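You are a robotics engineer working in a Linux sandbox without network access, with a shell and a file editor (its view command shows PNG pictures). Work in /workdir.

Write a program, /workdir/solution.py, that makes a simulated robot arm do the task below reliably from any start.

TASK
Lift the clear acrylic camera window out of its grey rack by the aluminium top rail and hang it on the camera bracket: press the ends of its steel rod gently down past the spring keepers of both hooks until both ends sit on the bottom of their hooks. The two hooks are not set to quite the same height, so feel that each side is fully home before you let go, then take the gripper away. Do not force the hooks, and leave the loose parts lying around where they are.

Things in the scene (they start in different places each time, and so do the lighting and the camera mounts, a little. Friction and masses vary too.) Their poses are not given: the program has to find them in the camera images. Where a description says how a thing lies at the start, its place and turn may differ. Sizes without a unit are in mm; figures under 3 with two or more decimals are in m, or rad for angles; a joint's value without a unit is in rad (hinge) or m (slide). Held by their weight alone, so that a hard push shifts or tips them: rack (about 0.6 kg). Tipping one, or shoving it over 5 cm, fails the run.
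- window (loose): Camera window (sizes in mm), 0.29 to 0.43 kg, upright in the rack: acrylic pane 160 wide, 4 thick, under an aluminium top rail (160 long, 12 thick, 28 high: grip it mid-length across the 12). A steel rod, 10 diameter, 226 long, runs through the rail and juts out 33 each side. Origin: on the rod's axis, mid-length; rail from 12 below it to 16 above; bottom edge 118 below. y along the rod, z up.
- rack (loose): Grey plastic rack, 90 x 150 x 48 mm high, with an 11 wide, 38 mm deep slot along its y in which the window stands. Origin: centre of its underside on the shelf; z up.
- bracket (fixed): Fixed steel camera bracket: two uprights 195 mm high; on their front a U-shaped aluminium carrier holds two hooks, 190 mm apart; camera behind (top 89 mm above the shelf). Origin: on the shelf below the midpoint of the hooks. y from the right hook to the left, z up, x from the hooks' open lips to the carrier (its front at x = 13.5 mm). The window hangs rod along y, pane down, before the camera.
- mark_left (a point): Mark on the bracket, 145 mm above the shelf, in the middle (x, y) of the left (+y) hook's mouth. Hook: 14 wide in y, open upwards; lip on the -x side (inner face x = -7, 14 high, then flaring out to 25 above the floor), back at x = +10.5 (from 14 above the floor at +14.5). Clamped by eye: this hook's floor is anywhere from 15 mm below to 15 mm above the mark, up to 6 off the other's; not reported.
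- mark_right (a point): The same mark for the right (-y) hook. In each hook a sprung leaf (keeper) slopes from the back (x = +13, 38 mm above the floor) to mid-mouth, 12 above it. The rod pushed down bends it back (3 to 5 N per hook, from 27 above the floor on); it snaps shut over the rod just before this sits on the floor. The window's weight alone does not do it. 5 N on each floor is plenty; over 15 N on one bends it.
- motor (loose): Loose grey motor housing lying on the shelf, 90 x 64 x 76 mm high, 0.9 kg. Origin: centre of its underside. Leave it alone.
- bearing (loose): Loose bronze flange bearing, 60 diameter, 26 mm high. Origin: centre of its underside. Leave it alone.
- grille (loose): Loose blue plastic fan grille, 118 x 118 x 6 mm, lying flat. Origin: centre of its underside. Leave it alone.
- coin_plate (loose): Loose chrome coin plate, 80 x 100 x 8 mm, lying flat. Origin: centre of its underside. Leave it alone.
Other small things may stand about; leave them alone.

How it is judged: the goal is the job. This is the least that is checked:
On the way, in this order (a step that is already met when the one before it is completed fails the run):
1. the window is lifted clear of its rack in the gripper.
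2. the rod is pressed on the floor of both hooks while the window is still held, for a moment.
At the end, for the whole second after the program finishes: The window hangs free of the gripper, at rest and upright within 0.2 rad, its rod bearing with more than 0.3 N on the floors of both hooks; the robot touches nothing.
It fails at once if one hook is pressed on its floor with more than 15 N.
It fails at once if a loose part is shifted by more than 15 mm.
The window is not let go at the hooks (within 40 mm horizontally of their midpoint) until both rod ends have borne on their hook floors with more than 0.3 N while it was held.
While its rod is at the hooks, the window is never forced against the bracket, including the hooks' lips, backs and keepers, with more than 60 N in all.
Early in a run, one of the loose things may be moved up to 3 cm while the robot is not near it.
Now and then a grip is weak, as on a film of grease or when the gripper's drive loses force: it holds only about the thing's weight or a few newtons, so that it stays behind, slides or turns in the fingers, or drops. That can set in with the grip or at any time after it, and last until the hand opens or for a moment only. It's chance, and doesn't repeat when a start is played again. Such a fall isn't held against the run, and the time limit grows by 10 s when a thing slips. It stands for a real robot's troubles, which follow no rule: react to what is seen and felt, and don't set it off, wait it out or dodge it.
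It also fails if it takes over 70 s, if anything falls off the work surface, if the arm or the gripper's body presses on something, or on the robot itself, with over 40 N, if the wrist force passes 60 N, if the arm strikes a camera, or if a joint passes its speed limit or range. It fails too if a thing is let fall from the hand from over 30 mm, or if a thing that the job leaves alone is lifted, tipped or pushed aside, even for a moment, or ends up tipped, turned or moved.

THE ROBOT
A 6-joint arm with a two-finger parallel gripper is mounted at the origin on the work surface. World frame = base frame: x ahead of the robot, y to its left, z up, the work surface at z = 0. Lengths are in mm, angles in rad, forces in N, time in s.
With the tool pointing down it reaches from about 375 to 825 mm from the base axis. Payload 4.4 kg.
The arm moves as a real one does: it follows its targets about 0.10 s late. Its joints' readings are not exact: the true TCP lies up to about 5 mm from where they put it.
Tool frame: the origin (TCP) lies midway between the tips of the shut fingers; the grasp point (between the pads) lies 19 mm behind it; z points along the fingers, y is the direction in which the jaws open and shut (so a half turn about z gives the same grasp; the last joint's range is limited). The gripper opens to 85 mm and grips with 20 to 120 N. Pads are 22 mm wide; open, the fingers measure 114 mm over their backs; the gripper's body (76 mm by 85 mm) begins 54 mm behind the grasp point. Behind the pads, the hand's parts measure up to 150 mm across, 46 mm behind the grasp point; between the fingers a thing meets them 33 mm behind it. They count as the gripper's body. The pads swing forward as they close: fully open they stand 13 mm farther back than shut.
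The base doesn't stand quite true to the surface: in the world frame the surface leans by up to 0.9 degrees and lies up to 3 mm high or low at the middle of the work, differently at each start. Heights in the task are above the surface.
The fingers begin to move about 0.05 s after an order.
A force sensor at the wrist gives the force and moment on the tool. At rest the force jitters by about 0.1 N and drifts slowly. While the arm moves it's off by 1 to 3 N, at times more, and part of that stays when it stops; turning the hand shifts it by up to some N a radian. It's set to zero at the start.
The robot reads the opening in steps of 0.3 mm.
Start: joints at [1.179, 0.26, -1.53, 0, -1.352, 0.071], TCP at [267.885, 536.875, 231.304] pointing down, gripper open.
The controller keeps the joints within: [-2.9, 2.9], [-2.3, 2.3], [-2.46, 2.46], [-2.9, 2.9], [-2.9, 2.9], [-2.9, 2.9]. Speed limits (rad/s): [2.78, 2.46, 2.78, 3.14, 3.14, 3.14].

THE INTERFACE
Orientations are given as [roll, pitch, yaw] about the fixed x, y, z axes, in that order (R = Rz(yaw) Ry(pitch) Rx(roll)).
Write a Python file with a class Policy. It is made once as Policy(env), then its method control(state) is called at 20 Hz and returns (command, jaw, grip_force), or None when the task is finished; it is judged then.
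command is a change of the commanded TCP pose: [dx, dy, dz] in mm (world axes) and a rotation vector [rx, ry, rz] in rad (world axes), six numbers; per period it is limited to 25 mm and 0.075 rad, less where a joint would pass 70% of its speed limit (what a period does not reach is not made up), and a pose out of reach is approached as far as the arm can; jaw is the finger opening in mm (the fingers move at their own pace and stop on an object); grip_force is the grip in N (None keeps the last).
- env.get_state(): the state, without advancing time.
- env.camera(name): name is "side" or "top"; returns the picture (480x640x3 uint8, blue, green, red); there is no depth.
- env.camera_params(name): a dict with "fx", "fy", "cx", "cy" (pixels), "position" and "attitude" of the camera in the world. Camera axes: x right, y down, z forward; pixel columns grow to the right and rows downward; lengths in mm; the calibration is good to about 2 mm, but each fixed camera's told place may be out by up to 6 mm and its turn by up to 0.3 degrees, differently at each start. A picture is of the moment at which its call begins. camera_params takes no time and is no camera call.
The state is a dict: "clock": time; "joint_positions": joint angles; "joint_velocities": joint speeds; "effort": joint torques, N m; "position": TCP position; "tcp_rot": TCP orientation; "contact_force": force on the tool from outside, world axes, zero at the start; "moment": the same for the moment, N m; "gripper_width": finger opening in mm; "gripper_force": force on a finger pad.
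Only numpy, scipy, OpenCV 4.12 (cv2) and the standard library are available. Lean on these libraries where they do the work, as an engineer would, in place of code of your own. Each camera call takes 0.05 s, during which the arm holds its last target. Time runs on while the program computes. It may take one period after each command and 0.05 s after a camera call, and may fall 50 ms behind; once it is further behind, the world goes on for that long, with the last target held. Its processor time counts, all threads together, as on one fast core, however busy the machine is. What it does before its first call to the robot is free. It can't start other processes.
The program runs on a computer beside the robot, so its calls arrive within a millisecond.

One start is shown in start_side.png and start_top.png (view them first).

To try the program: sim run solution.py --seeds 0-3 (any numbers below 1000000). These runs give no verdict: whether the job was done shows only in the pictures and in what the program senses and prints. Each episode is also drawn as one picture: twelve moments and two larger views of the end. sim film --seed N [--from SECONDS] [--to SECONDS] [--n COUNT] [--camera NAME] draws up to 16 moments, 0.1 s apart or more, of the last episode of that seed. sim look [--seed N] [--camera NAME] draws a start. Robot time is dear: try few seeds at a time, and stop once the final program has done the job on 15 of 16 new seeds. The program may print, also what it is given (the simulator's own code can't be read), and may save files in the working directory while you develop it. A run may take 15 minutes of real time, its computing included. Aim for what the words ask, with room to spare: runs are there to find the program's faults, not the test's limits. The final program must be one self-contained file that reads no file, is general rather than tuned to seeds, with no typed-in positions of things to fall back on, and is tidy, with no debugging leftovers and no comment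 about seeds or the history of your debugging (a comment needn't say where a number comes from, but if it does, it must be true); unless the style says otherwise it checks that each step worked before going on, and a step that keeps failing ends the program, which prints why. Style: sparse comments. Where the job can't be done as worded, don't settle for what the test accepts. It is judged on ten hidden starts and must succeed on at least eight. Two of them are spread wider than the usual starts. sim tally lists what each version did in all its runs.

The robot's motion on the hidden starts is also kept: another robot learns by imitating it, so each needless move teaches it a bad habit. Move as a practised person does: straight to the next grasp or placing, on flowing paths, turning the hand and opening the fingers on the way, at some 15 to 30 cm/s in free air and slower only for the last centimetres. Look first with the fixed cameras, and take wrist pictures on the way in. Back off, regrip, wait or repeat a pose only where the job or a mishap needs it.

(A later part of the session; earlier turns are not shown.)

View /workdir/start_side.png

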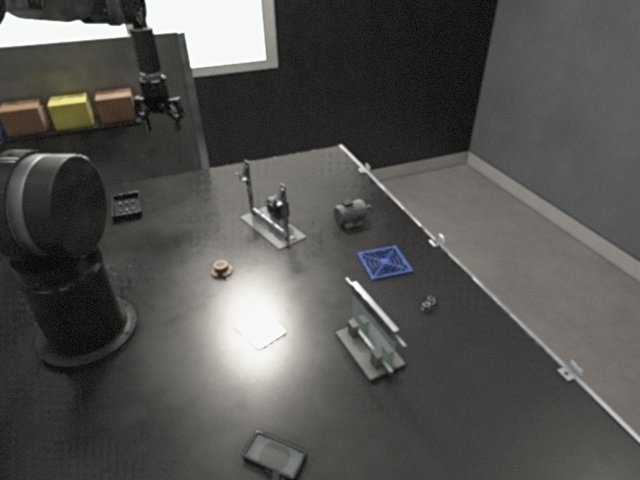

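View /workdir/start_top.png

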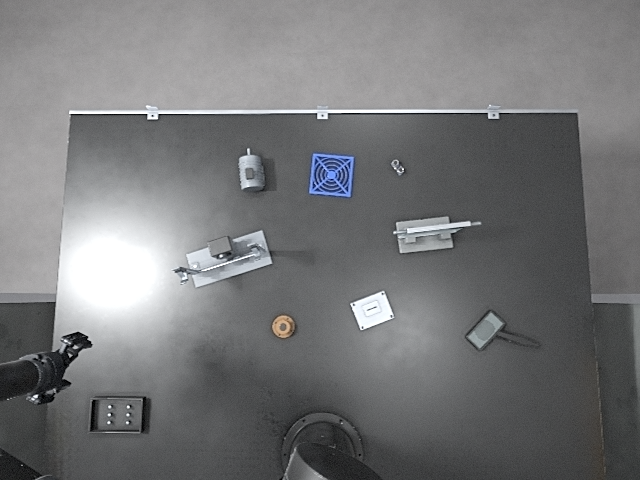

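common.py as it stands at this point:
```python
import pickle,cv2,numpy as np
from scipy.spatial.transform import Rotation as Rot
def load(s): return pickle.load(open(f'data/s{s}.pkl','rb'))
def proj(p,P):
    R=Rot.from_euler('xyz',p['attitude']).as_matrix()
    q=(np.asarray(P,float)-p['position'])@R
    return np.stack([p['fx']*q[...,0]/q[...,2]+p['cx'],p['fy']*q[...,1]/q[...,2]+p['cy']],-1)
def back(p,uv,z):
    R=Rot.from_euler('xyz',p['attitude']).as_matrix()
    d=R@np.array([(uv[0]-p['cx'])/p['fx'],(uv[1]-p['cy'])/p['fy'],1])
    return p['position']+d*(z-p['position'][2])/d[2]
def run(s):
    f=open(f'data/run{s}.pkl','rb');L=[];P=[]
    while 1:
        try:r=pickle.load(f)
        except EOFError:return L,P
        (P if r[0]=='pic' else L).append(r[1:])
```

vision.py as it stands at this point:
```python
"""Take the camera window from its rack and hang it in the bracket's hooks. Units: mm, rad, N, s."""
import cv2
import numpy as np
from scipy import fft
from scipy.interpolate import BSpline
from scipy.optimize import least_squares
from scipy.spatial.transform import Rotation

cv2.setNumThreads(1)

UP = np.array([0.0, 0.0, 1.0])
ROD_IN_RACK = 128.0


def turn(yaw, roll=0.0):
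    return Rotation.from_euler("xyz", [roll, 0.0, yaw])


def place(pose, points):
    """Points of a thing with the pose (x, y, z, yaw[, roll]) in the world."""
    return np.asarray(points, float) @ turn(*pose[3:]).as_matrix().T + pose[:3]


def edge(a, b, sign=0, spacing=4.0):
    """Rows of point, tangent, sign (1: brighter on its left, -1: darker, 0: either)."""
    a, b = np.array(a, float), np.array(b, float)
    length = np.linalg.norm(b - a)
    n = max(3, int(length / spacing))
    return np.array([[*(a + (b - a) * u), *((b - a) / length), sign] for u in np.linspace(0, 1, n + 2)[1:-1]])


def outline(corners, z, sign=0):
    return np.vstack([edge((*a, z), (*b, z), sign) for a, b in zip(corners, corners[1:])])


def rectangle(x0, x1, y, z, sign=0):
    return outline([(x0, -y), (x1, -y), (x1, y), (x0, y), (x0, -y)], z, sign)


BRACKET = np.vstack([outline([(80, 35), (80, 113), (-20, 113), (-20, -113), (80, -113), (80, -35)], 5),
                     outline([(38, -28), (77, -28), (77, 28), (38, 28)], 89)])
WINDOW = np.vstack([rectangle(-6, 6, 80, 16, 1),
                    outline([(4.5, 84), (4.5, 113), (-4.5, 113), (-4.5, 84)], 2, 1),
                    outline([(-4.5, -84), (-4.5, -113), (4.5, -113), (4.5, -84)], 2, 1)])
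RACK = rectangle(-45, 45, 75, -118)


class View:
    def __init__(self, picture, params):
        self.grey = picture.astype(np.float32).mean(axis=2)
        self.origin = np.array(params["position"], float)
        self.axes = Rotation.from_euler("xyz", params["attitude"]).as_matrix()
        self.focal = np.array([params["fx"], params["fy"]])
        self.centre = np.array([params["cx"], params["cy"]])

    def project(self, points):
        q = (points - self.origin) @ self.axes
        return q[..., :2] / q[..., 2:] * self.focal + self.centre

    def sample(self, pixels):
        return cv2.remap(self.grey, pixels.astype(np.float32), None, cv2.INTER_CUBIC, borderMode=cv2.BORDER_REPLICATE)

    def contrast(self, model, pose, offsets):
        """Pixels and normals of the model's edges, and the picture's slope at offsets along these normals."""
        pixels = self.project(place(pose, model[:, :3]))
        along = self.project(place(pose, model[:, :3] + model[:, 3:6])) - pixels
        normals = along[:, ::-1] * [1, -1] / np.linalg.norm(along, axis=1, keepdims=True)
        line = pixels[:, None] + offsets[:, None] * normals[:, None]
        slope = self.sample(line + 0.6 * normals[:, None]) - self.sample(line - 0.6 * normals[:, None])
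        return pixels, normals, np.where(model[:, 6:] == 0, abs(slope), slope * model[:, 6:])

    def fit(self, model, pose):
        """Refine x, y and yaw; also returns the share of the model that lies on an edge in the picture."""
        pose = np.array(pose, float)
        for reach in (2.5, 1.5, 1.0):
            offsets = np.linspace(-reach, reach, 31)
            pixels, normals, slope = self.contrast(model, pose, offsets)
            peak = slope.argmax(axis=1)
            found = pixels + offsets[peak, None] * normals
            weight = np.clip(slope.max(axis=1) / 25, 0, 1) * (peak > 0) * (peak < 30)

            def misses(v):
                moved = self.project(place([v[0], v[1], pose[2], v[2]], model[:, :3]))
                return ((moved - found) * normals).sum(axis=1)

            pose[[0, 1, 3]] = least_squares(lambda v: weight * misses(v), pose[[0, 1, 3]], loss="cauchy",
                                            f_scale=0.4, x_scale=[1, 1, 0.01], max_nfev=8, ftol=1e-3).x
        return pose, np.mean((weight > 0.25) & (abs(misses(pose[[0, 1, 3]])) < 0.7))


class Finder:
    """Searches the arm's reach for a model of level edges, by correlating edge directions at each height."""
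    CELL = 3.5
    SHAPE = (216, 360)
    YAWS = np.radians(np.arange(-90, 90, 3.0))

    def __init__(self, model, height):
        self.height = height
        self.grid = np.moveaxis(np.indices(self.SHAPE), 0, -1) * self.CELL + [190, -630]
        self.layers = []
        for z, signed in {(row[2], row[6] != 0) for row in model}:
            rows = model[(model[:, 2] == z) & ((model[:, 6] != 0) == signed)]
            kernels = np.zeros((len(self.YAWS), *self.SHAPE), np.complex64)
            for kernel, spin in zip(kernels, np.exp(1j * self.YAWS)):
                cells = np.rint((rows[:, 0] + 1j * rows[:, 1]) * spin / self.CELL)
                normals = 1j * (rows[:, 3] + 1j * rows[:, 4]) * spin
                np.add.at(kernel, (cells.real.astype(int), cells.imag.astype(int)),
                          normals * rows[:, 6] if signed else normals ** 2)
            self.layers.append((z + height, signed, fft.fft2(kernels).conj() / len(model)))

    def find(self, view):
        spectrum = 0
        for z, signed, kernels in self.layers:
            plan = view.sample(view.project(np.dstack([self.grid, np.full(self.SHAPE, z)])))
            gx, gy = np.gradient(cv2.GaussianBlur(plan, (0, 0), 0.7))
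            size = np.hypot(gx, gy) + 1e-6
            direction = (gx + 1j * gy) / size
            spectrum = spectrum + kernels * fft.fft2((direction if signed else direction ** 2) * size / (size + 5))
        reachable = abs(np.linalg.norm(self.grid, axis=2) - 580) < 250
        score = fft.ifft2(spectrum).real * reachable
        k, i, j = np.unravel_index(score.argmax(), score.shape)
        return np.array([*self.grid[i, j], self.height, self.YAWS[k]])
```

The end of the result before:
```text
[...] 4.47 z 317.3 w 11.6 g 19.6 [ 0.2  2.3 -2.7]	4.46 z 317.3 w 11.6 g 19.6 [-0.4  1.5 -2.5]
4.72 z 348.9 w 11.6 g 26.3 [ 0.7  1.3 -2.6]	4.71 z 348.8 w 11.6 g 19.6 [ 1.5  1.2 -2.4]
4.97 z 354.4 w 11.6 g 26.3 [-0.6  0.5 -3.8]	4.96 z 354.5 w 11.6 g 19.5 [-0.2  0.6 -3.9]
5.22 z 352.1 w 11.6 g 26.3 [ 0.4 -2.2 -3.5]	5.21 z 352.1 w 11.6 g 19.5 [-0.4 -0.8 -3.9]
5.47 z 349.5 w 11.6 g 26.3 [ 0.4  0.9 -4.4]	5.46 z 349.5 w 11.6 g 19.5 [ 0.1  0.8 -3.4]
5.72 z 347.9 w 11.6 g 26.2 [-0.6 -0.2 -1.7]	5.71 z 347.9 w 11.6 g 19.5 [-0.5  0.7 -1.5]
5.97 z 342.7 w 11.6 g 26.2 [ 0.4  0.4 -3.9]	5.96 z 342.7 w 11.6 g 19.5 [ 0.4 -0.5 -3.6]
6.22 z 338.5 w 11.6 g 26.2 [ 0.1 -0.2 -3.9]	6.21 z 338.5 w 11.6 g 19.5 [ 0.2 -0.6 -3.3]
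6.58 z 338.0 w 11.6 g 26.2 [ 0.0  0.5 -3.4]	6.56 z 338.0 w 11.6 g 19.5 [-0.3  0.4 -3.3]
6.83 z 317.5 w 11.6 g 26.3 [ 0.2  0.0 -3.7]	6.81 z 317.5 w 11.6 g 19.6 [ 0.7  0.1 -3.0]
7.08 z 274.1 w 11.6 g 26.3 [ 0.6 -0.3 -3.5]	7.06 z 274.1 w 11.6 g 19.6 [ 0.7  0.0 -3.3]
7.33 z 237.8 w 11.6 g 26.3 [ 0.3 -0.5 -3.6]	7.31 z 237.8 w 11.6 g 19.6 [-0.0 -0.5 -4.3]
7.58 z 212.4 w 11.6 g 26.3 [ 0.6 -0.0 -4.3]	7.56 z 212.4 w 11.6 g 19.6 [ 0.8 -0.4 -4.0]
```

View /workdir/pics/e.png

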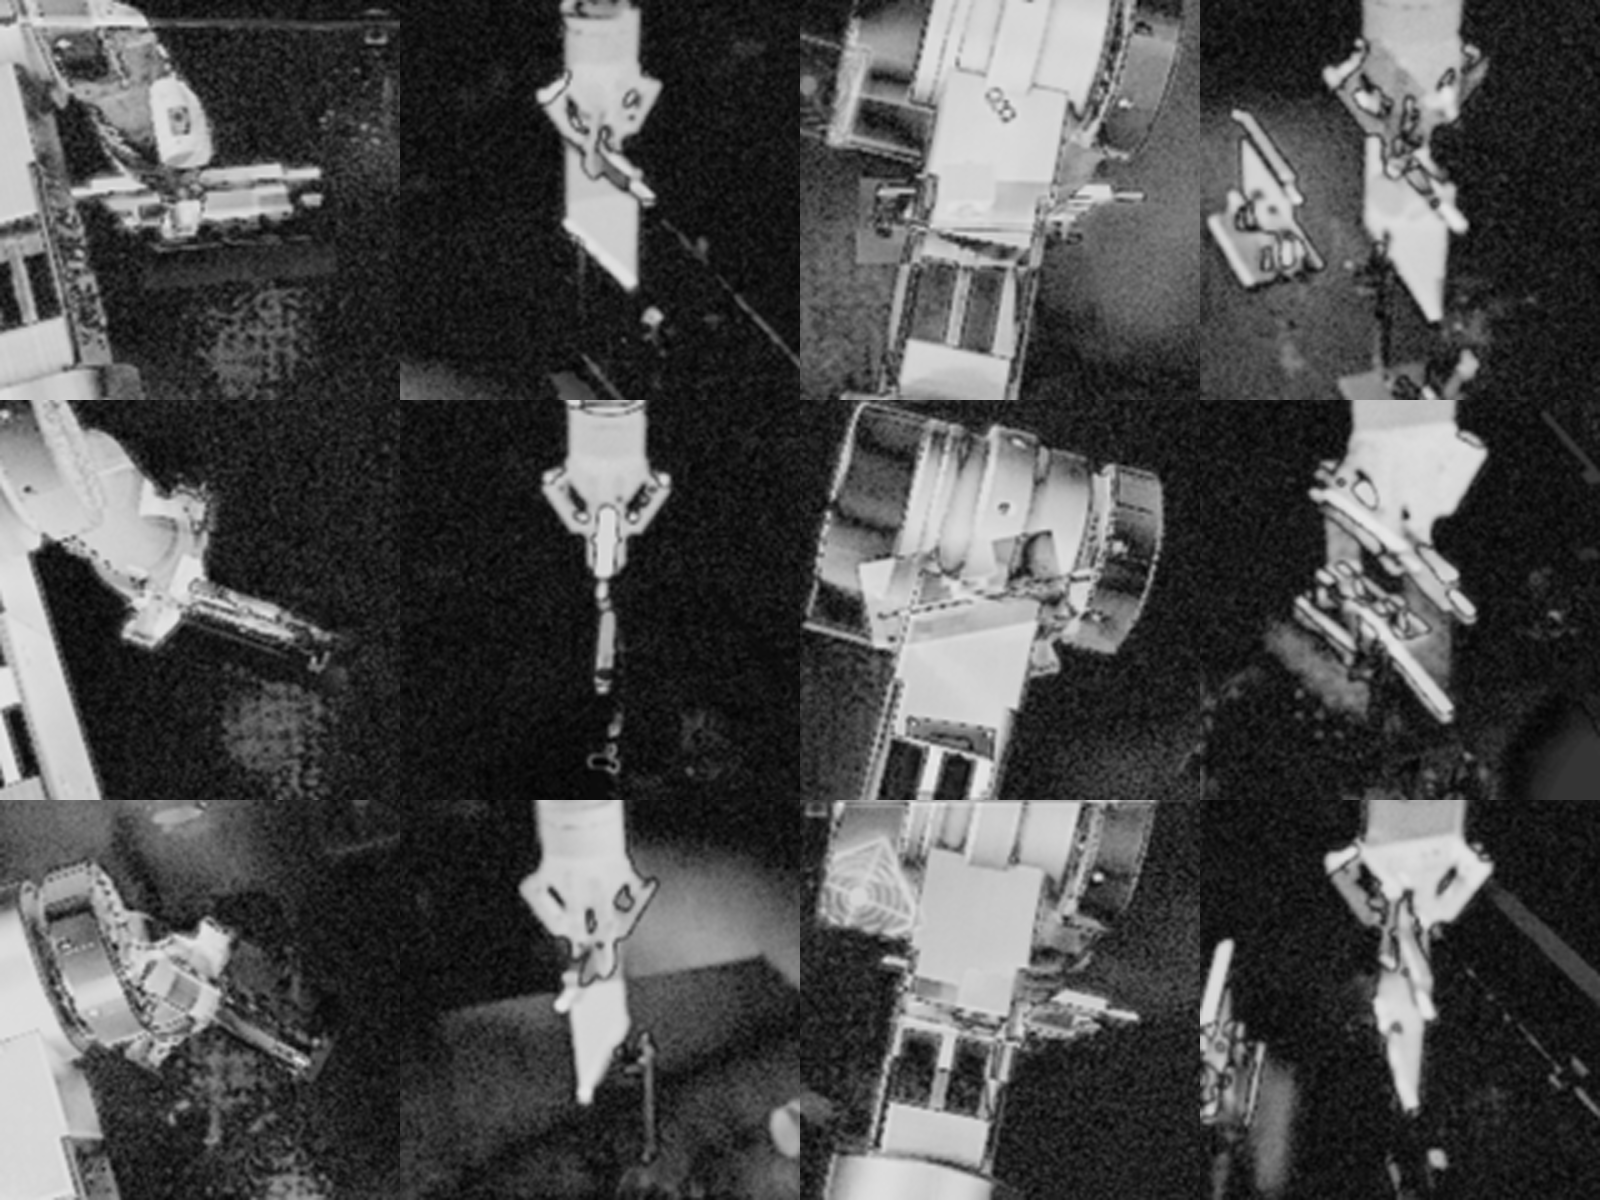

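```bash
cd /workdir; for i in 0 1 2 3 4 5; do cp old/run$i.pkl data/runo$i.pkl; done; cat > slips.py <<'E'
from common import *
import sys
for s in sys.argv[1:]:
    L,P=run(s);L=[l[0] for l in L if l[0]['gripper_width']<13];g=np.array([l['gripper_force'] for l in L])
    J=sorted({j for i in np.where(abs(np.diff(g))>2.5)[0] for j in range(max(i-1,0),min(i+3,len(L)))})
    print(s,'g0 %.1f'%g[0],' | '.join('%.2f w%.1f g%.1f Fz%.1f'%(L[j]['clock'],L[j]['gripper_width'],g[j],L[j]['contact_force'][2]) for j in J))
E
python3 slips.py o0 o1 o2 o3 o4 o5 0 2 3
cat > view5.py <<'E'
from common import *
from vision import *
r=[]
for s in 'o0 o1 o2 o3 o4 o5'.split():
    L,P=run(s);b=L[-1][4]
    n,im,p,st=P[-2];T=View(im,p)
    w,q=max((T.fit(WINDOW,np.r_[place(b,[x,y,152]),b[3]]) for x in(-3,3) for y in(-5,0,5)),key=lambda r:r[1])
    print(s,turn(-b[3]).apply((w-b)[:3]).round(1),q)
    for n,im,p,st in P[-2:]:
        c=proj(p,b[:3]+[0,0,100])
        r.append(cv2.resize(cv2.getRectSubPix(im,(130,130),(float(c[0]),float(c[1]))),(480,480),interpolation=cv2.INTER_CUBIC))
cv2.imwrite('pics/e.png',np.vstack([np.hstack(r[i:i+4]) for i in range(0,len(r),4)]))
E
python3 view5.py
```

View /workdir/pics/e.png

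```text
o0 g0 20.4 
o1 g0 23.1 
o2 g0 20.0 
o3 g0 20.8 4.62 w11.6 g19.5 Fz-3.7 | 4.67 w11.6 g19.5 Fz-1.7 | 4.72 w11.6 g26.3 Fz-3.1 | 4.78 w11.6 g26.3 Fz-3.7
o4 g0 21.2 13.07 w11.9 g21.3 Fz-3.3 | 13.12 w11.9 g21.7 Fz-0.9 | 13.18 w11.9 g24.9 Fz21.5 | 13.22 w11.9 g25.2 Fz22.9
o5 g0 22.1 
0 g0 20.4 
2 g0 20.0 12.32 w11.6 g19.8 Fz-6.4 | 12.38 w11.6 g19.5 Fz-10.1 | 12.43 w11.6 g23.9 Fz-4.6 | 12.47 w11.6 g22.4 Fz-5.1
3 g0 20.8 11.26 w11.6 g19.5 Fz-5.4 | 11.31 w11.6 g19.5 Fz-7.7 | 11.36 w11.6 g23.2 Fz-3.0 | 11.41 w11.6 g21.5 Fz-3.7 | 13.11 w11.6 g23.9 Fz-2.8 | 13.16 w11.6 g24.3 Fz-5.9 | 13.21 w11.6 g20.3 Fz-2.6 | 13.26 w11.6 g20.7 Fz-0.9
o0 [  4.7   3.4 152. ] 0.8583333333333333
o1 [  6.3   1.8 152. ] 0.825
o2 [  3.3   2.3 152. ] 0.8166666666666667
o3 [  0.3  -0.2 152. ] 0.8416666666666667
o4 [-11.1  -4.3 152. ] 0.5833333333333334
o5 [9.00e-01 1.00e-01 1.52e+02] 0.8166666666666667
```

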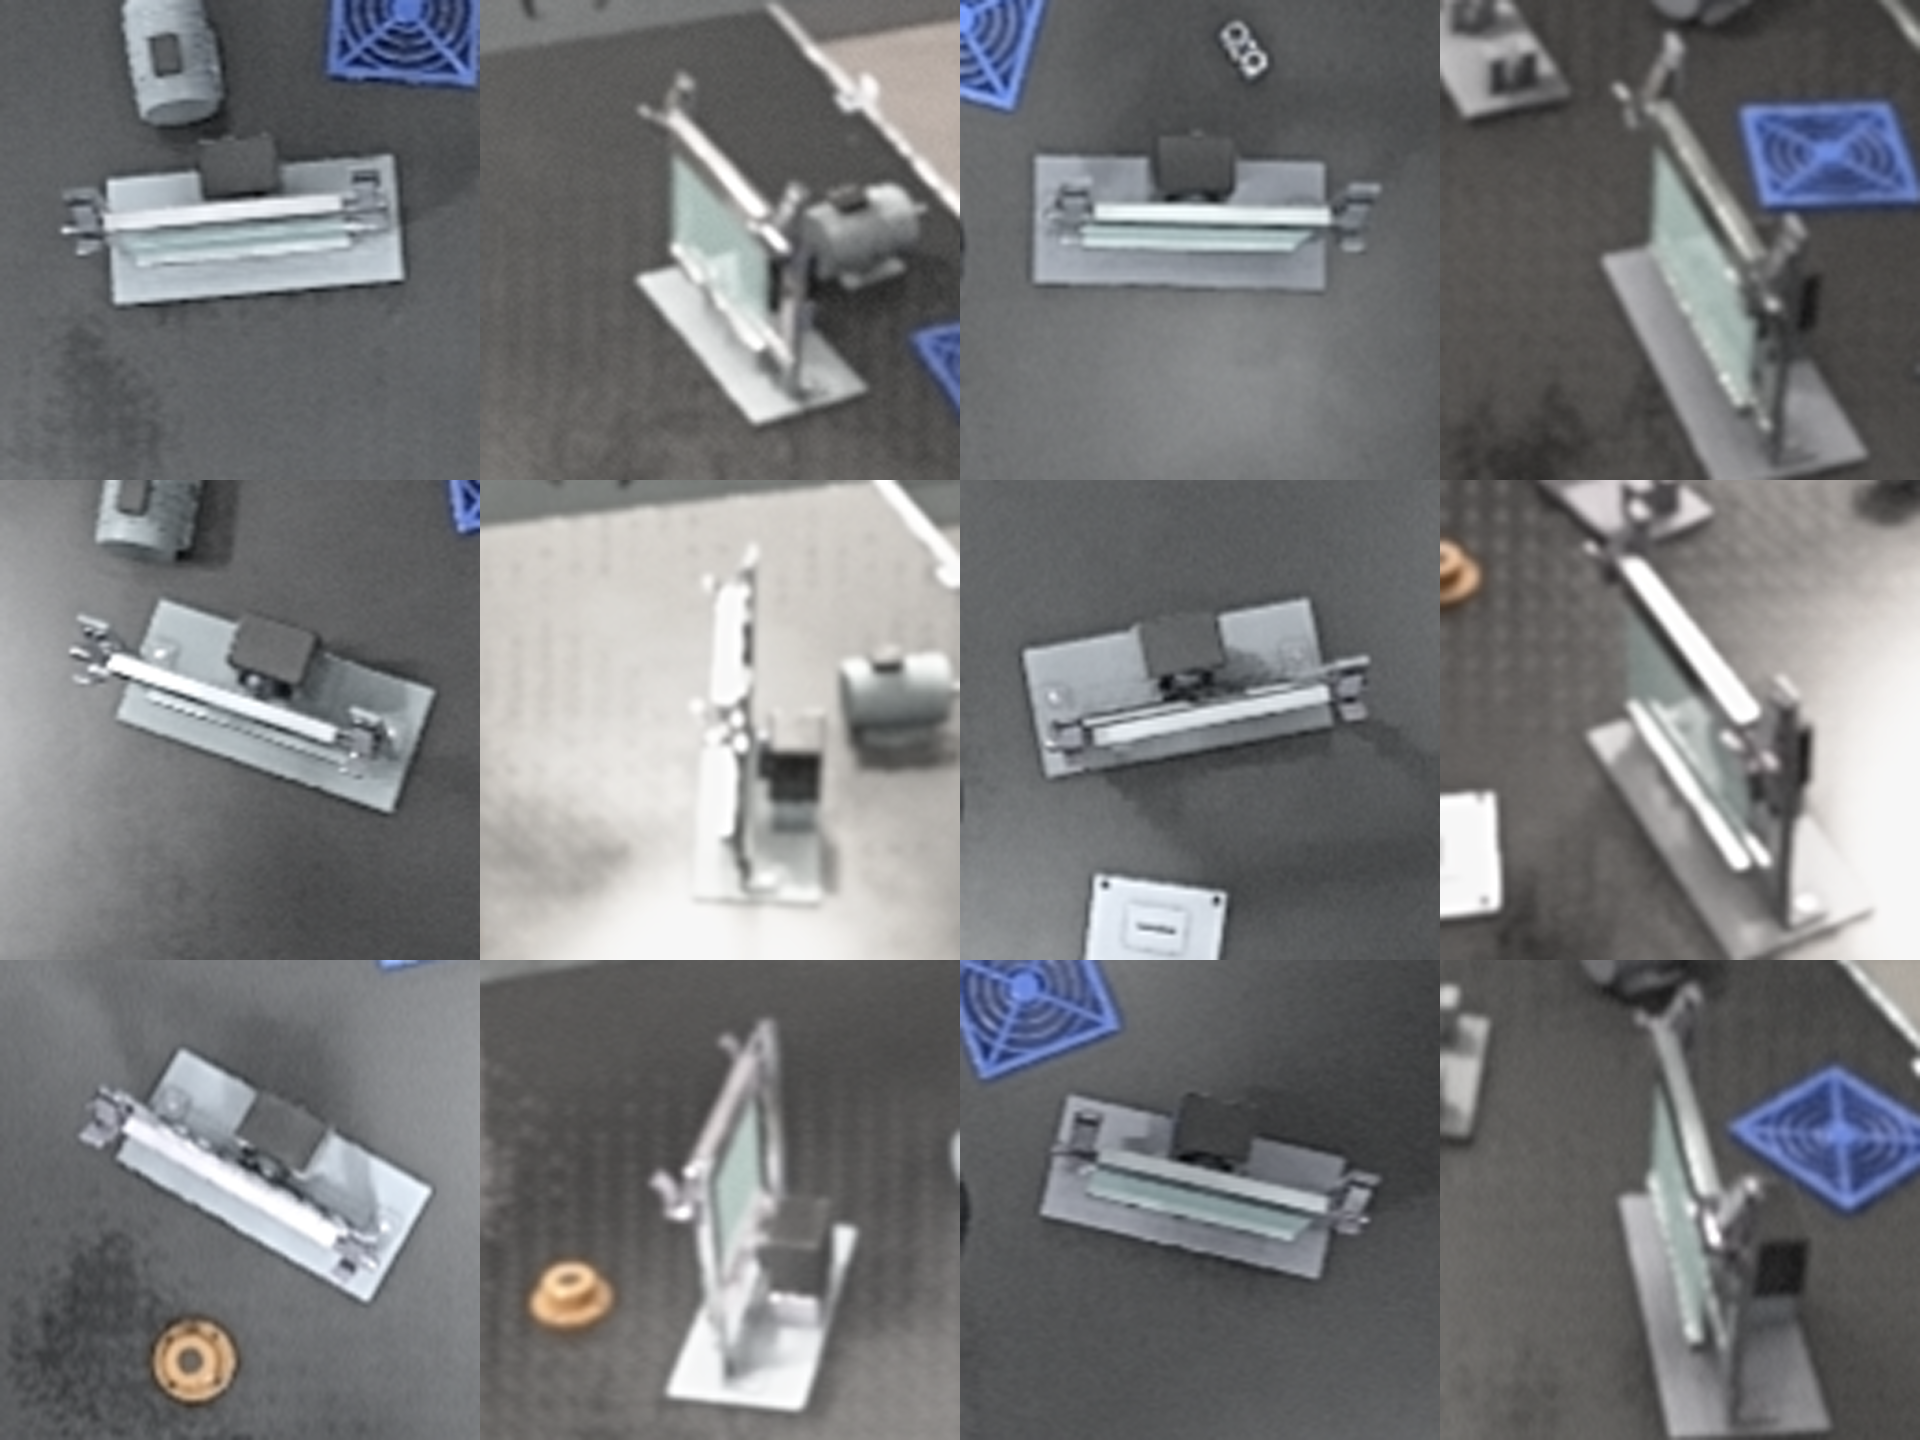

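```bash
cd /workdir; python3 - <<'E'
t=open('vision.py').read()
t=t.replace('''BRACKET = np.vstack([outline([(80, 35), (80, 113), (-20, 113), (-20, -113), (80, -113), (80, -35)], 5),
                     outline([(38, -28), (77, -28), (77, 28), (38, 28)], 89)])''','''FOOT = outline([(80, 35), (80, 113), (-20, 113), (-20, -113), (80, -113), (80, -35)], 5)
BRACKET = np.vstack([FOOT, outline([(38, -28), (77, -28), (77, 28), (38, 28)], 89)])''')
t=t.replace('''

class View:''','''

def window_seen_from(eye):
    """Edges of the held window for an eye given in its frame, without the part of the rail that the hand hides."""
    near = np.sign(eye[1])
    across = np.array([eye[2], 0, -eye[0]]) / np.hypot(eye[0], eye[2])

    def bar(y0, y1, z, half):
        a, b = np.array([0, min(y0, y1), z]), np.array([0, max(y0, y1), z])
        return [edge(a + half, b + half, 1, 6), edge(b - half, a - half, 1, 6),
                edge(a - half, a + half, 1, 1.5), edge(b + half, b - half, 1, 1.5)]

    rod = bar(84 * near, 114 * near, 0, 4.5 * across)
    return np.vstack([*rod[:2], rod[2 if near < 0 else 3], *bar(-81, 81, -114, 4.5 * across),
                      *bar(15 * near, 80 * near, 16, np.array([6, 0, 0]))[:2],
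                      edge((0, -80, -16), (0, -80, -108), np.sign(eye[0])),
                      edge((0, 80, -108), (0, 80, -40), np.sign(eye[0]))])


class View:''')
t=t.replace('''        self.origin =''','''        slope = np.dstack([cv2.Sobel(self.grey, -1, 1, 0), cv2.Sobel(self.grey, -1, 0, 1)]) / 8
        self.slope = slope / (cv2.magnitude(*cv2.split(slope)) + 6)[..., None]
        self.origin =''')
t=t.replace('''    def fit(self''','''    def align(self, model, pose, reach):
        """Slide the model over the picture, up to reach pixels; returns where its middle fits best, and how well."""
        pixels, normals = self.edges(model, pose)
        best = np.zeros(2)
        for steps in (np.arange(-reach, reach + 1), np.linspace(-0.8, 0.8, 9)):
            shifts = best + np.stack(np.meshgrid(steps, steps), axis=-1).reshape(-1, 2)
            slope = cv2.remap(self.slope, np.float32(pixels) + np.float32(shifts)[:, None], None, cv2.INTER_LINEAR)
            rise = slope[..., 0] * normals[:, 0] + slope[..., 1] * normals[:, 1]
            score = np.where(model[:, 6] == 0, abs(rise), np.maximum(rise * model[:, 6], -0.2)).mean(axis=1)
            best = shifts[score.argmax()]
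        return self.project(place(pose, model[:, :3].mean(axis=0))) + best, score.max()

    def fit(self''')
a=t.index('    def contrast');z=t.index('    def align')
t=t[:a]+'''    def edges(self, model, pose):
        pixels = self.project(place(pose, model[:, :3]))
        along = self.project(place(pose, model[:, :3] + model[:, 3:6])) - pixels
        return pixels, along[:, ::-1] * [1, -1] / np.linalg.norm(along, axis=1, keepdims=True)

'''+t[z:]
t=t.replace('''            pixels, normals, slope = self.contrast(model, pose, offsets)
''','''            pixels, normals = self.edges(model, pose)
            line = pixels[:, None] + offsets[:, None] * normals[:, None]
            slope = self.sample(line + 0.6 * normals[:, None]) - self.sample(line - 0.6 * normals[:, None])
            slope = np.where(model[:, 6:] == 0, abs(slope), slope * model[:, 6:])
''')
t+='''

class Survey:
    """Kalman filter for the things' places and the small errors of the cameras, the shelf and the arm."""
    SIGMAS = {"top": [3] * 3 + [0.0025] * 3, "side": [3] * 3 + [0.0025] * 3, "shelf": [0.007, 0.007, 1.8],
              "bracket": [30, 30, 0], "rack": [30, 30, 0], "window": [30, 30, 0], "arm": [2] * 3, "carry": [1.2] * 3}
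    MIDDLE = np.array([550.0, 0.0])

    def __init__(self):
        sigmas = np.concatenate(list(self.SIGMAS.values()))
        self.mean, self.cov = np.zeros(len(sigmas)), np.diag(sigmas ** 2)
        ends = np.cumsum([len(s) for s in self.SIGMAS.values()])
        self.slots = {name: slice(end - len(s), end) for (name, s), end in zip(self.SIGMAS.items(), ends)}

    def standing(self, name, point, errors):
        *lean, rise = errors[self.slots["shelf"]]
        rise -= np.dot(lean, point[:2] - self.MIDDLE)
        return point + errors[self.slots[name]] + [lean[0] * point[2], lean[1] * point[2], rise]

    def grip_offset(self, window, grasp, yaw, errors):
        """The held window's true place less the hand's reading."""
        arm = errors[self.slots["arm"]]
        in_hand = turn(-grasp[3]).apply(self.standing("window", window[:3], errors) - grasp[:3] - arm)
        return turn(yaw).apply(in_hand * [0, 1, 1]) + arm + errors[self.slots["carry"]]

    def pixel(self, camera, view, point, errors):
        error = errors[self.slots[camera]]
        return view.project(point + error[:3] + np.cross(error[3:], point - view.origin))

    def observe(self, camera, view, locate, pixel, noise):
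        """Take in that the point locate(errors) was seen at this pixel."""
        def predict(errors):
            return self.pixel(camera, view, locate(errors), errors)

        slope = approx_fprime(self.mean, predict, 1e-5)
        gain = self.cov @ slope.T @ np.linalg.inv(slope @ self.cov @ slope.T + noise)
        self.mean = self.mean + gain @ (pixel - predict(self.mean))
        self.cov = self.cov - gain @ slope @ self.cov
'''
t=t.replace('import least_squares','import approx_fprime, least_squares')
open('vision.py','w').write(t)
E
cat > tf.py <<'E'
from common import *
from vision import *
import time
np.set_printoptions(precision=2,suppress=True,linewidth=190)
FW=Finder(np.vstack([WINDOW,RACK]),128)
r=[]
def hand(st): return np.r_[st['position']+[0,0,22],st['tcp_rot'][2]-np.pi/2]
for s,truth in zip('o0 o1 o2 o3 o4 o5 0 3'.split(),[(2.5,3.4),(-4.7,1.8),(2.3,2.3),(2,-.2),(-4,None),(-2.3,.1),(2.5,3.4),(2,-.2)]):
    L,P=run(s);b,w=L[-1][4:6];T,S,T2,S2=[View(*q[1:3]) for q in P[:4]];h=hand(P[3][3]);g=hand(next(l[0] for l in L if l[0]['gripper_width']<13))
    rack=T.fit(RACK,FW.find(T))[0];K=Survey();t=time.time()
    for nm,m,p in(('bracket',FOOT,b),('rack',RACK,rack),('window',WINDOW,w)):
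        c=place(p,m[:,:3].mean(0));f=lambda e:K.standing(nm,c,e)
        K.observe('top',T,f,T.project(c),np.eye(2)*.3**2)
        if nm!='window':
            px,q=S.align(m,p,8);print('   ',nm,px-K.pixel('side',S,f(K.mean),K.mean),'%.2f'%q,end='');K.observe('side',S,f,px,np.eye(2)*.5**2)
    err=lambda e:turn(-b[3]).apply(h[:3]+K.grip_offset(w,g,h[3],e)-K.standing('bracket',b[:3]+150*UP,e))[:2]
    def sd(): J=approx_fprime(K.mean,err,1e-5);return np.sqrt(np.diag(J@K.cov@J.T))
    e0,s0=err(K.mean),sd();t=time.time()
    m=window_seen_from(turn(-h[3]).apply(S.origin-h[:3]));R=np.linspace(-.2,.2,21)
    res=[S2.align(m,np.r_[h,a],12) for a in R];k=np.argmax([q for _,q in res]);px,q=res[10]
    c=place(h,m[:,:3].mean(0));f=lambda e:c+K.grip_offset(w,g,h[3],e);inn=px-K.pixel('side',S,f(K.mean),K.mean)
    K.observe('side',S2,f,px,np.diag([.4,1])**2)
    print('\n',s,truth,'prior',e0,s0,'post',err(K.mean),sd(),'inn',inn,'q %.2f roll %.2f (%.2f) t %.3f'%(q,R[k],res[k][1],time.time()-t),'hand',turn(-b[3]).apply((h-b)[:3]))
    c0=np.rint(px);im=cv2.resize(cv2.getRectSubPix(P[3][1],(121,121),tuple(c0)),(484,484),interpolation=cv2.INTER_CUBIC)
    for u in S2.edges(m,h)[0]+px-S2.project(c): cv2.circle(im,tuple(np.rint((u-c0+60.5)*4-.5).astype(int)),1,(0,0,255),-1)
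    r.append(im)
cv2.imwrite('pics/e.png',np.vstack([np.hstack(r[i:i+4]) for i in range(0,len(r),4)]))
E
python3 tf.py
```

View /workdir/pics/e.png

```text
    bracket [-2.4  0.8] 0.77    rack [1.88 1.57] 0.79
 o0 (2.5, 3.4) prior [ 4.01 -0.51] [4.28 2.79] post [ 4.2 -0.4] [2.16 2.19] inn [ 0.03 -0.9 ] q 0.68 roll 0.02 (0.71) t 0.067 hand [  0.52  -0.21 338.04]
    bracket [2.2 3.8] 0.77    rack [0.69 0.62] 0.69
 o1 (-4.7, 1.8) prior [-1.15  1.5 ] [4.1  1.98] post [-0.82  3.01] [1.97 1.81] inn [-0.1  -2.73] q 0.54 roll 0.02 (0.57) t 0.072 hand [  0.19   0.96 338.03]
    bracket [1.  0.6] 0.56    rack [-6.06 -0.83] 0.37
 o2 (2.3, 2.3) prior [2.72 0.66] [4.06 2.45] post [3.73 1.47] [1.94 2.3 ] inn [ 0.38 -3.01] q 0.42 roll 0.02 (0.44) t 0.072 hand [  0.59   0.01 338.88]
    bracket [1.8 1. ] 0.64    rack [-1.16 -0.27] 0.67
 o3 (2, -0.2) prior [-1.26  1.9 ] [4.   2.02] post [-1.95  2.52] [2.01 1.83] inn [-0.53 -0.89] q 0.60 roll 0.00 (0.60) t 0.082 hand [  0.36   0.84 338.  ]
    bracket [0.4 0.6] 0.76    rack [1.11 0.74] 0.77
 o4 (-4, None) prior [-1.34  0.52] [3.96 2.34] post [-4.13 -0.07] [1.89 2.18] inn [-1.32 -0.25] q 0.61 roll 0.02 (0.62) t 0.073 hand [  0.4    0.07 340.97]
    bracket [-0.2  0.2] 0.75    rack [-0.83 -0.95] 0.76
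 o5 (-2.3, 0.1) prior [0.08 1.83] [4.08 2.1 ] post [-2.51  3.52] [1.81 1.83] inn [-1.24 -2.37] q 0.66 roll 0.02 (0.67) t 0.074 hand [  0.4    1.14 338.87]
    bracket [-2.4  0.8] 0.77    rack [1.88 1.57] 0.79
 0 (2.5, 3.4) prior [ 4.01 -0.51] [4.28 2.79] post [ 4.32 -0.27] [2.16 2.19] inn [ 0.03 -1.7 ] q 0.68 roll 0.04 (0.71) t 0.078 hand [  0.52  -0.21 338.04]
    bracket [1.8 1. ] 0.64    rack [-1.16 -0.27] 0.67
 3 (2, -0.2) prior [-1.26  1.9 ] [4.   2.02] post [-1.19  3.7 ] [2.01 1.83] inn [-0.53 -2.89] q 0.61 roll 0.00 (0.61) t 0.069 hand [  0.36   0.84 338.  ]
```

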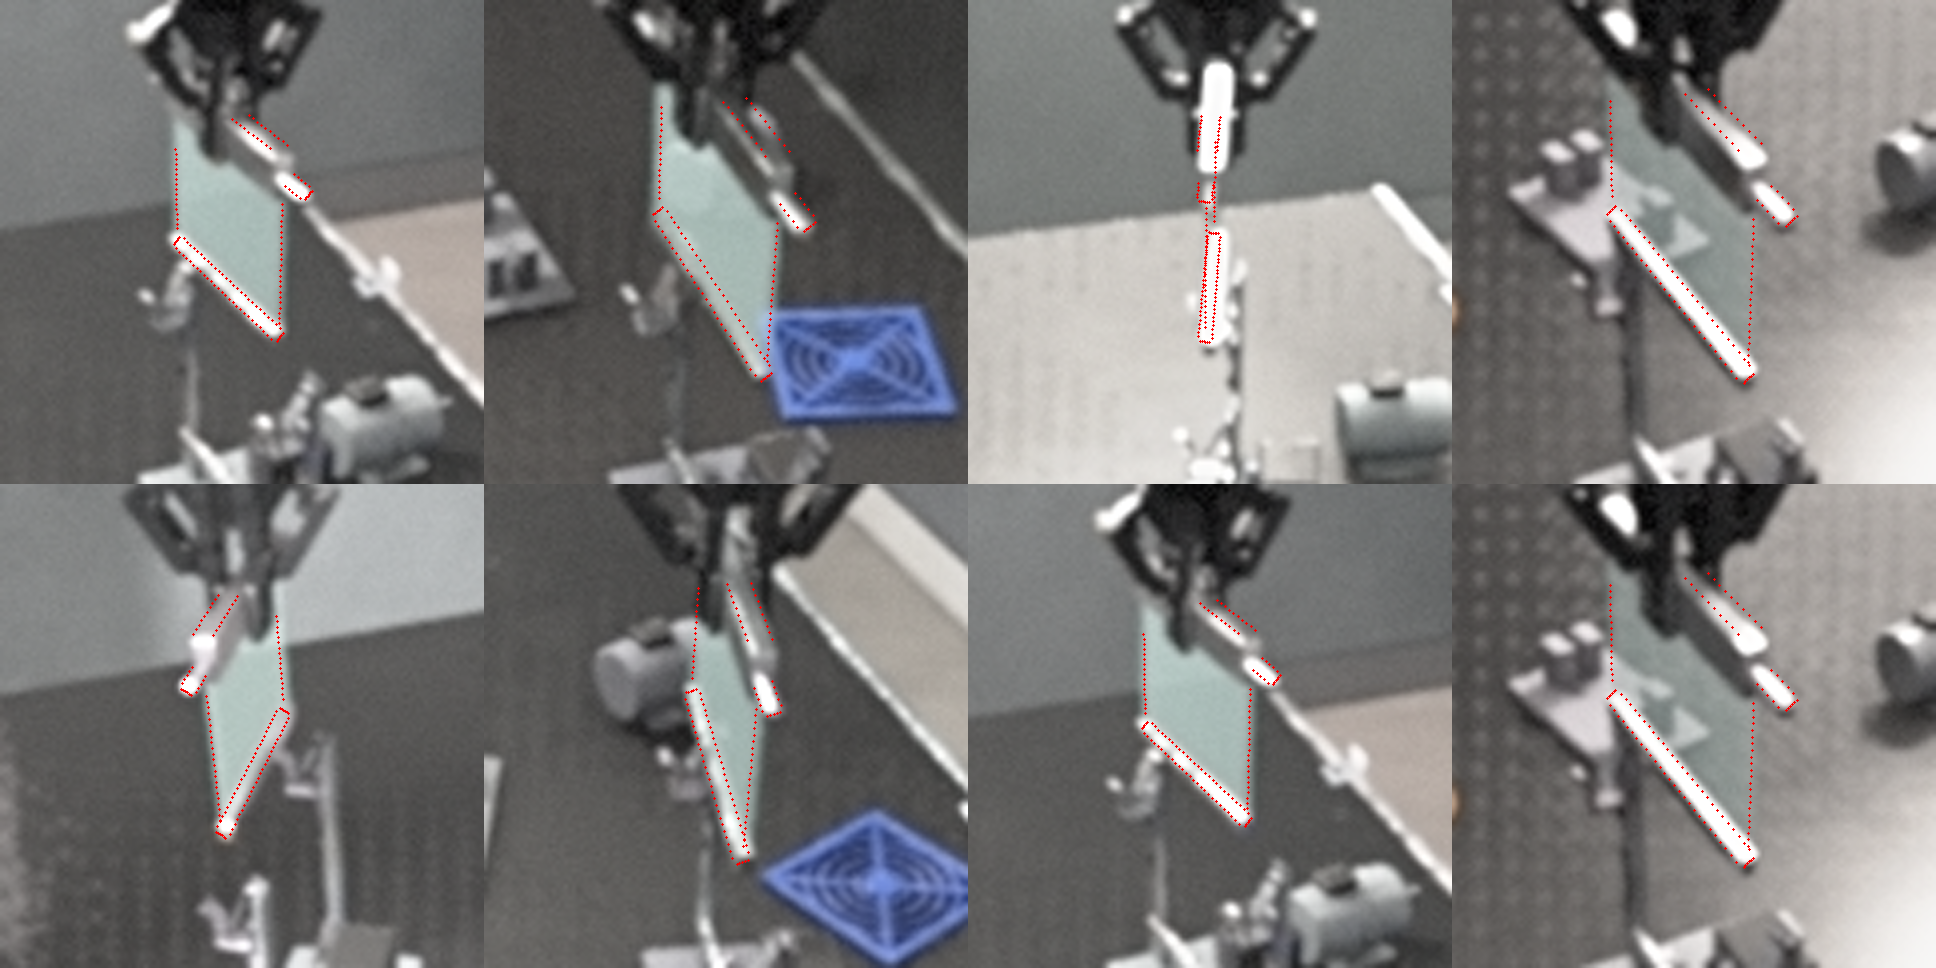

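```bash
cd /workdir; cat > cal.py <<'E'
from common import *
from vision import *
np.set_printoptions(precision=2,suppress=True,linewidth=190)
po=pickle.load(open('poses2.pkl','rb'));FW=Finder(np.vstack([WINDOW,RACK]),128);A=[];D=[]
POST=np.vstack([outline([(16,y-11),(22,y-11),(22,y+11),(16,y+11),(16,y-11)],195,1) for y in(-95,95)]);CAM=BRACKET[BRACKET[:,2]==89]
for s,(b,w) in po.items():
    d=load(s);T=View(d['top'][0],d['top_p']);S=View(d['side'][0],d['side_p']);r=T.fit(RACK,FW.find(T))[0];row=[]
    for V,m,p,k in((S,FOOT,b,8),(S,RACK,r,8),(S,WINDOW,w,8),(T,POST,b,2),(T,CAM,b,1),(T,FOOT,b,1)):
        px,q=V.align(m,p,k);row+=[*(px-V.project(place(p,m[:,:3].mean(0)))),q]
    A.append(row);D.append((s,b,S,np.array(row[:2])))
A=np.array(A);print(np.median(A,0));print(A.std(0));print(A.min(0))
print('post-foot',(A[:,9:11]-A[:,15:17]).std(0),'corr',np.corrcoef(A[:,10]-A[:,16],A[:,13]-A[:,16])[0,1],np.corrcoef(A[:,9]-A[:,15],A[:,12]-A[:,15])[0,1])
print('win-rack',np.median(A[:,6:8]-A[:,3:5],0))
y=np.array([b[1] for b,w in po.values()])
print('left ',np.median(A[y>0,:2],0),np.median(A[y<0,3:5],0),np.median(A[y<0,6:8],0));print('right',np.median(A[y<0,:2],0),np.median(A[y>0,3:5],0),np.median(A[y>0,6:8],0))
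print(A[:6,9:])
X,Z=np.meshgrid(np.arange(-40,60,.25),np.arange(220,-10,-.25));ims=[]
for yy in(-105,-95,85,95):
    I=np.mean([(lambda a:(a-a.mean())/a.std())(S.sample(S.project(place(b,np.dstack([X,X*0+yy,Z])))+o)) for s,b,S,o in D],0)
    im=cv2.cvtColor(np.clip(110+I*70,0,255).astype(np.uint8),8)
    for x in range(-40,60,10):cv2.line(im,((x+40)*4,0),((x+40)*4,60 if x else 90),(0,0,255))
    for z in range(0,220,10):cv2.line(im,(0,(220-z)*4),(10 if z%50 else 30,(220-z)*4),(0,0,255))
    ims.append(im)
cv2.imwrite('pics/avg.png',np.hstack(ims))
E
python3 cal.py
```

View /workdir/pics/avg.png

```text
[-0.2   0.2   0.75 -0.2   0.8   0.73 -0.4   0.4   0.75  0.    0.    0.6   0.   -0.2   0.61  0.    0.    0.84]
[1.81 1.87 0.08 1.99 1.92 0.08 2.59 2.66 0.12 0.74 0.73 0.12 0.64 0.62 0.09 0.23 0.1  0.05]
[-4.   -4.    0.36 -5.   -2.4   0.37 -8.6  -4.2   0.29 -1.8  -2.    0.32 -1.4  -1.4   0.44 -0.4  -0.4   0.67]
post-foot [0.8 0.7] corr 0.20105558360802667 0.04471563142846016
win-rack [-0.4 -0.6]
left  [0. 0.] [-0.2  0.7] [-0.3  0.4]
right [-0.6  0.3] [0.4 0.8] [-0.4  0.6]
[[ 0.8  -0.4   0.69 -0.4  -0.6   0.57  0.    0.    0.87]
 [-0.2  -0.6   0.7   0.6  -0.2   0.61 -0.2   0.    0.8 ]
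 [ 0.4  -0.2   0.73 -0.2   0.2   0.69 -0.2  -0.2   0.85]
 [-0.6   1.    0.58 -0.2  -0.2   0.6  -0.2   0.    0.83]
 [ 0.6   0.    0.48  0.2  -0.4   0.72  0.    0.    0.87]
 [ 0.   -0.2   0.52  0.   -0.6   0.54 -0.2   0.    0.83]]
```

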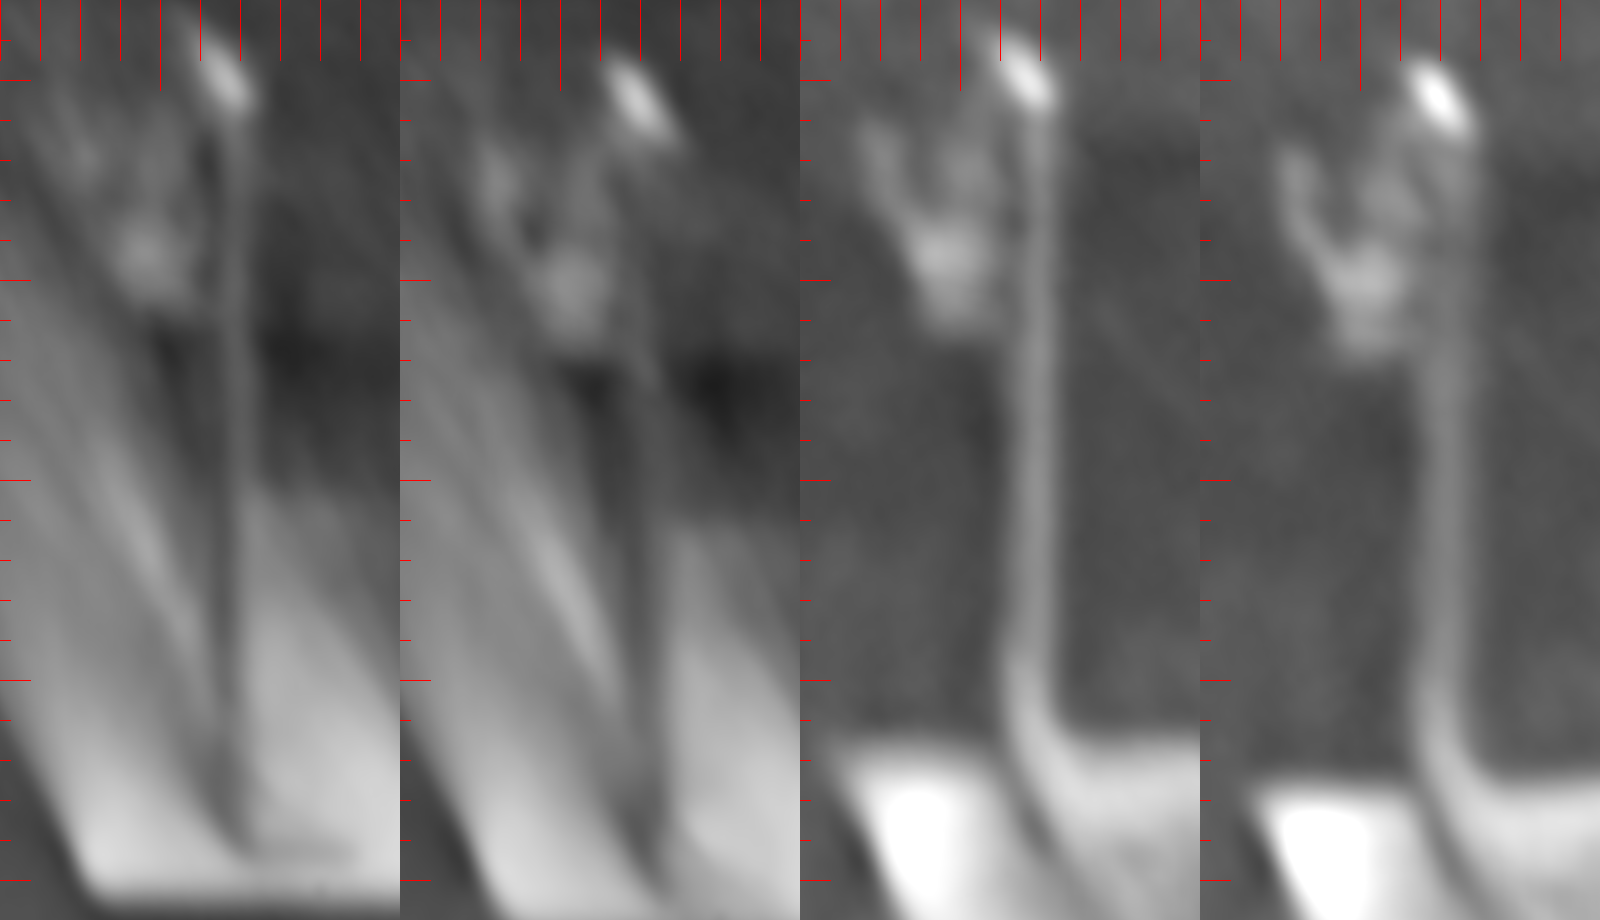

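```bash
cd /workdir; python3 - <<'E'
t=open('vision.py').read()
t=t.replace('''WINDOW = np''','''POSTS = np.vstack([outline([(16, y - 11), (22, y - 11), (22, y + 11), (16, y + 11), (16, y - 11)], 195, 1)
                   for y in (-95, 95)])
WINDOW = np''').replace("RACK = rectangle(-45, 45, 75, -118)","RIGHT_END = WINDOW[WINDOW[:, 1] < -60]\nRACK = rectangle(-45, 45, 75, -120)").replace("-114, 4.5","-113, 4.5")
open('vision.py','w').write(t)
t=open('tf.py').read()
t=t.replace("    err=lambda","""    px,q=T.align(POSTS,b,2);c=place(b,POSTS[:,:3].mean(0));K.observe('top',T,lambda e:K.standing('bracket',c,e),px,np.eye(2)*.4**2)
    err=lambda""")
t=t.replace("    c0=np.rint","""    for nm,mm in(('rod',m[abs(m[:,2])<8]),('strip',m[m[:,2]<-106]),('rail',m[m[:,2]==16])):
        pp,qq=S2.align(mm,h,7);print('      ',nm,pp-S2.project(place(h,mm[:,:3].mean(0)))-(px-S2.project(c)),end='')
    h2=hand(P[2][3]);p2,q2=T2.align(RIGHT_END,h2+np.r_[K.grip_offset(w,g,h[3],K.mean),0],5);c2=place(h2,RIGHT_END[:,:3].mean(0));f=lambda e:c2+K.grip_offset(w,g,h[3],e)
    inn=p2-K.pixel('top',T2,f(K.mean),K.mean);K.observe('top',T2,f,p2,np.eye(2)*.4**2);print('\\n       TOP q %.2f'%q2,inn,err(K.mean),sd())
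    c0=np.rint""").replace("np.diag([.4,1])","np.diag([.4,1.5])").replace("K.observe('side',S,f,px,np.eye(2)*.5**2)","q>.5 and K.observe('side',S,f,px,np.eye(2)*.4**2)")
open('tf.py','w').write(t)
E
python3 tf.py
```

```text
    bracket [-2.4  0.8] 0.77    rack [1.74 0.75] 0.80
 o0 (2.5, 3.4) prior [2.32 0.35] [4.   2.56] post [ 3.58 -0.15] [1.8  1.92] inn [ 0.55 -0.46] q 0.70 roll 0.02 (0.72) t 0.080 hand [  0.52  -0.21 338.04]
       rod [-0.6  0.4]       strip [-0.6 -1.2]       rail [-0.2  2.8]
       TOP q 0.87 [-1.24  0.66] [2.83 1.91] [1.21 1.22]
    bracket [2.2 3.8] 0.77    rack [ 0.67 -0.03] 0.69
 o1 (-4.7, 1.8) prior [-2.06  1.67] [3.86 1.87] post [-1.86  2.32] [1.66 1.78] inn [-0.04 -2.26] q 0.55 roll 0.02 (0.57) t 0.080 hand [  0.19   0.96 338.03]
       rod [-1.  1.]       strip [-0.2 -0.8]       rail [-2.6  3.8]
       TOP q 0.84 [-0.42  1.46] [-3.68  2.47] [1.08 1.03]
    bracket [1.  0.6] 0.56    rack [-6.08 -1.45] 0.37
 o2 (2.3, 2.3) prior [-1.27  0.59] [3.86 2.12] post [-1.32  1.09] [1.72 1.95] inn [-0.06 -3.48] q 0.42 roll 0.02 (0.43) t 0.079 hand [  0.59   0.01 338.88]
       rod [0.8 0.6]       strip [1.4 0. ]       rail [ 0.4 10.4]
       TOP q 0.44 [-0.19 -1.72] [1.04 2.36] [1.07 1.29]
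    bracket [1.8 1. ] 0.64    rack [-1.18 -0.68] 0.67
 o3 (2, -0.2) prior [0.5  1.34] [3.8  1.91] post [-1.29  1.67] [1.75 1.82] inn [-0.99 -0.68] q 0.62 roll 0.00 (0.62) t 0.074 hand [  0.36   0.84 338.  ]
       rod [-0.2 -0.4]       strip [ 0.6 -0.2]       rail [0.2 2.6]
       TOP q 0.19 [-0.45 -4.78] [5.24 2.16] [1.03 1.02]
    bracket [0.4 0.6] 0.76    rack [0.9  0.12] 0.77
 o4 (-4, None) prior [-1.37  1.18] [3.75 2.03] post [-4.05  0.57] [1.61 1.85] inn [-1.27 -0.03] q 0.62 roll 0.02 (0.63) t 0.081 hand [  0.4    0.07 340.97]
       rod [-0.6  0.4]       strip [ 0.  -0.8]       rail [0.4 1.6]
       TOP q 0.42 [2.29 4.5 ] [-8.04 -5.75] [1.02 1.18]
    bracket [-0.2  0.2] 0.75    rack [-0.83 -1.35] 0.76
 o5 (-2.3, 0.1) prior [-0.13  1.76] [3.85 1.92] post [-2.7   2.81] [1.47 1.69] inn [-1.3  -1.99] q 0.67 roll 0.02 (0.68) t 0.072 hand [  0.4    1.14 338.87]
       rod [-0.2 -0.4]       strip [ 0.  -1.4]       rail [0.6 3.2]
       TOP q 0.83 [0.26 0.2 ] [-2.9   2.39] [1.11 1.05]
    bracket [-2.4  0.8] 0.77    rack [1.74 0.75] 0.80
 0 (2.5, 3.4) prior [2.32 0.35] [4.   2.56] post [3.23 0.18] [1.8  1.92] inn [ 0.35 -1.26] q 0.69 roll 0.04 (0.72) t 0.078 hand [  0.52  -0.21 338.04]
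       rod [0.2 0.8]       strip [-0.4 -0.8]       rail [-0.4  2.6]
       TOP q 0.87 [-1.1   0.38] [2.88 2.02] [1.21 1.22]
    bracket [1.8 1. ] 0.64    rack [-1.18 -0.68] 0.67
 3 (2, -0.2) prior [0.5  1.34] [3.8  1.91] post [-0.48  2.23] [1.75 1.82] inn [-0.79 -2.48] q 0.62 roll 0.00 (0.62) t 0.067 hand [  0.36   0.84 338.  ]
       rod [-0.6 -0.6]       strip [ 0.6 -0.4]       rail [-0.6  1.8]
       TOP q 0.18 [-0.03 -4.76] [5.82 2.18] [1.03 1.02]
```

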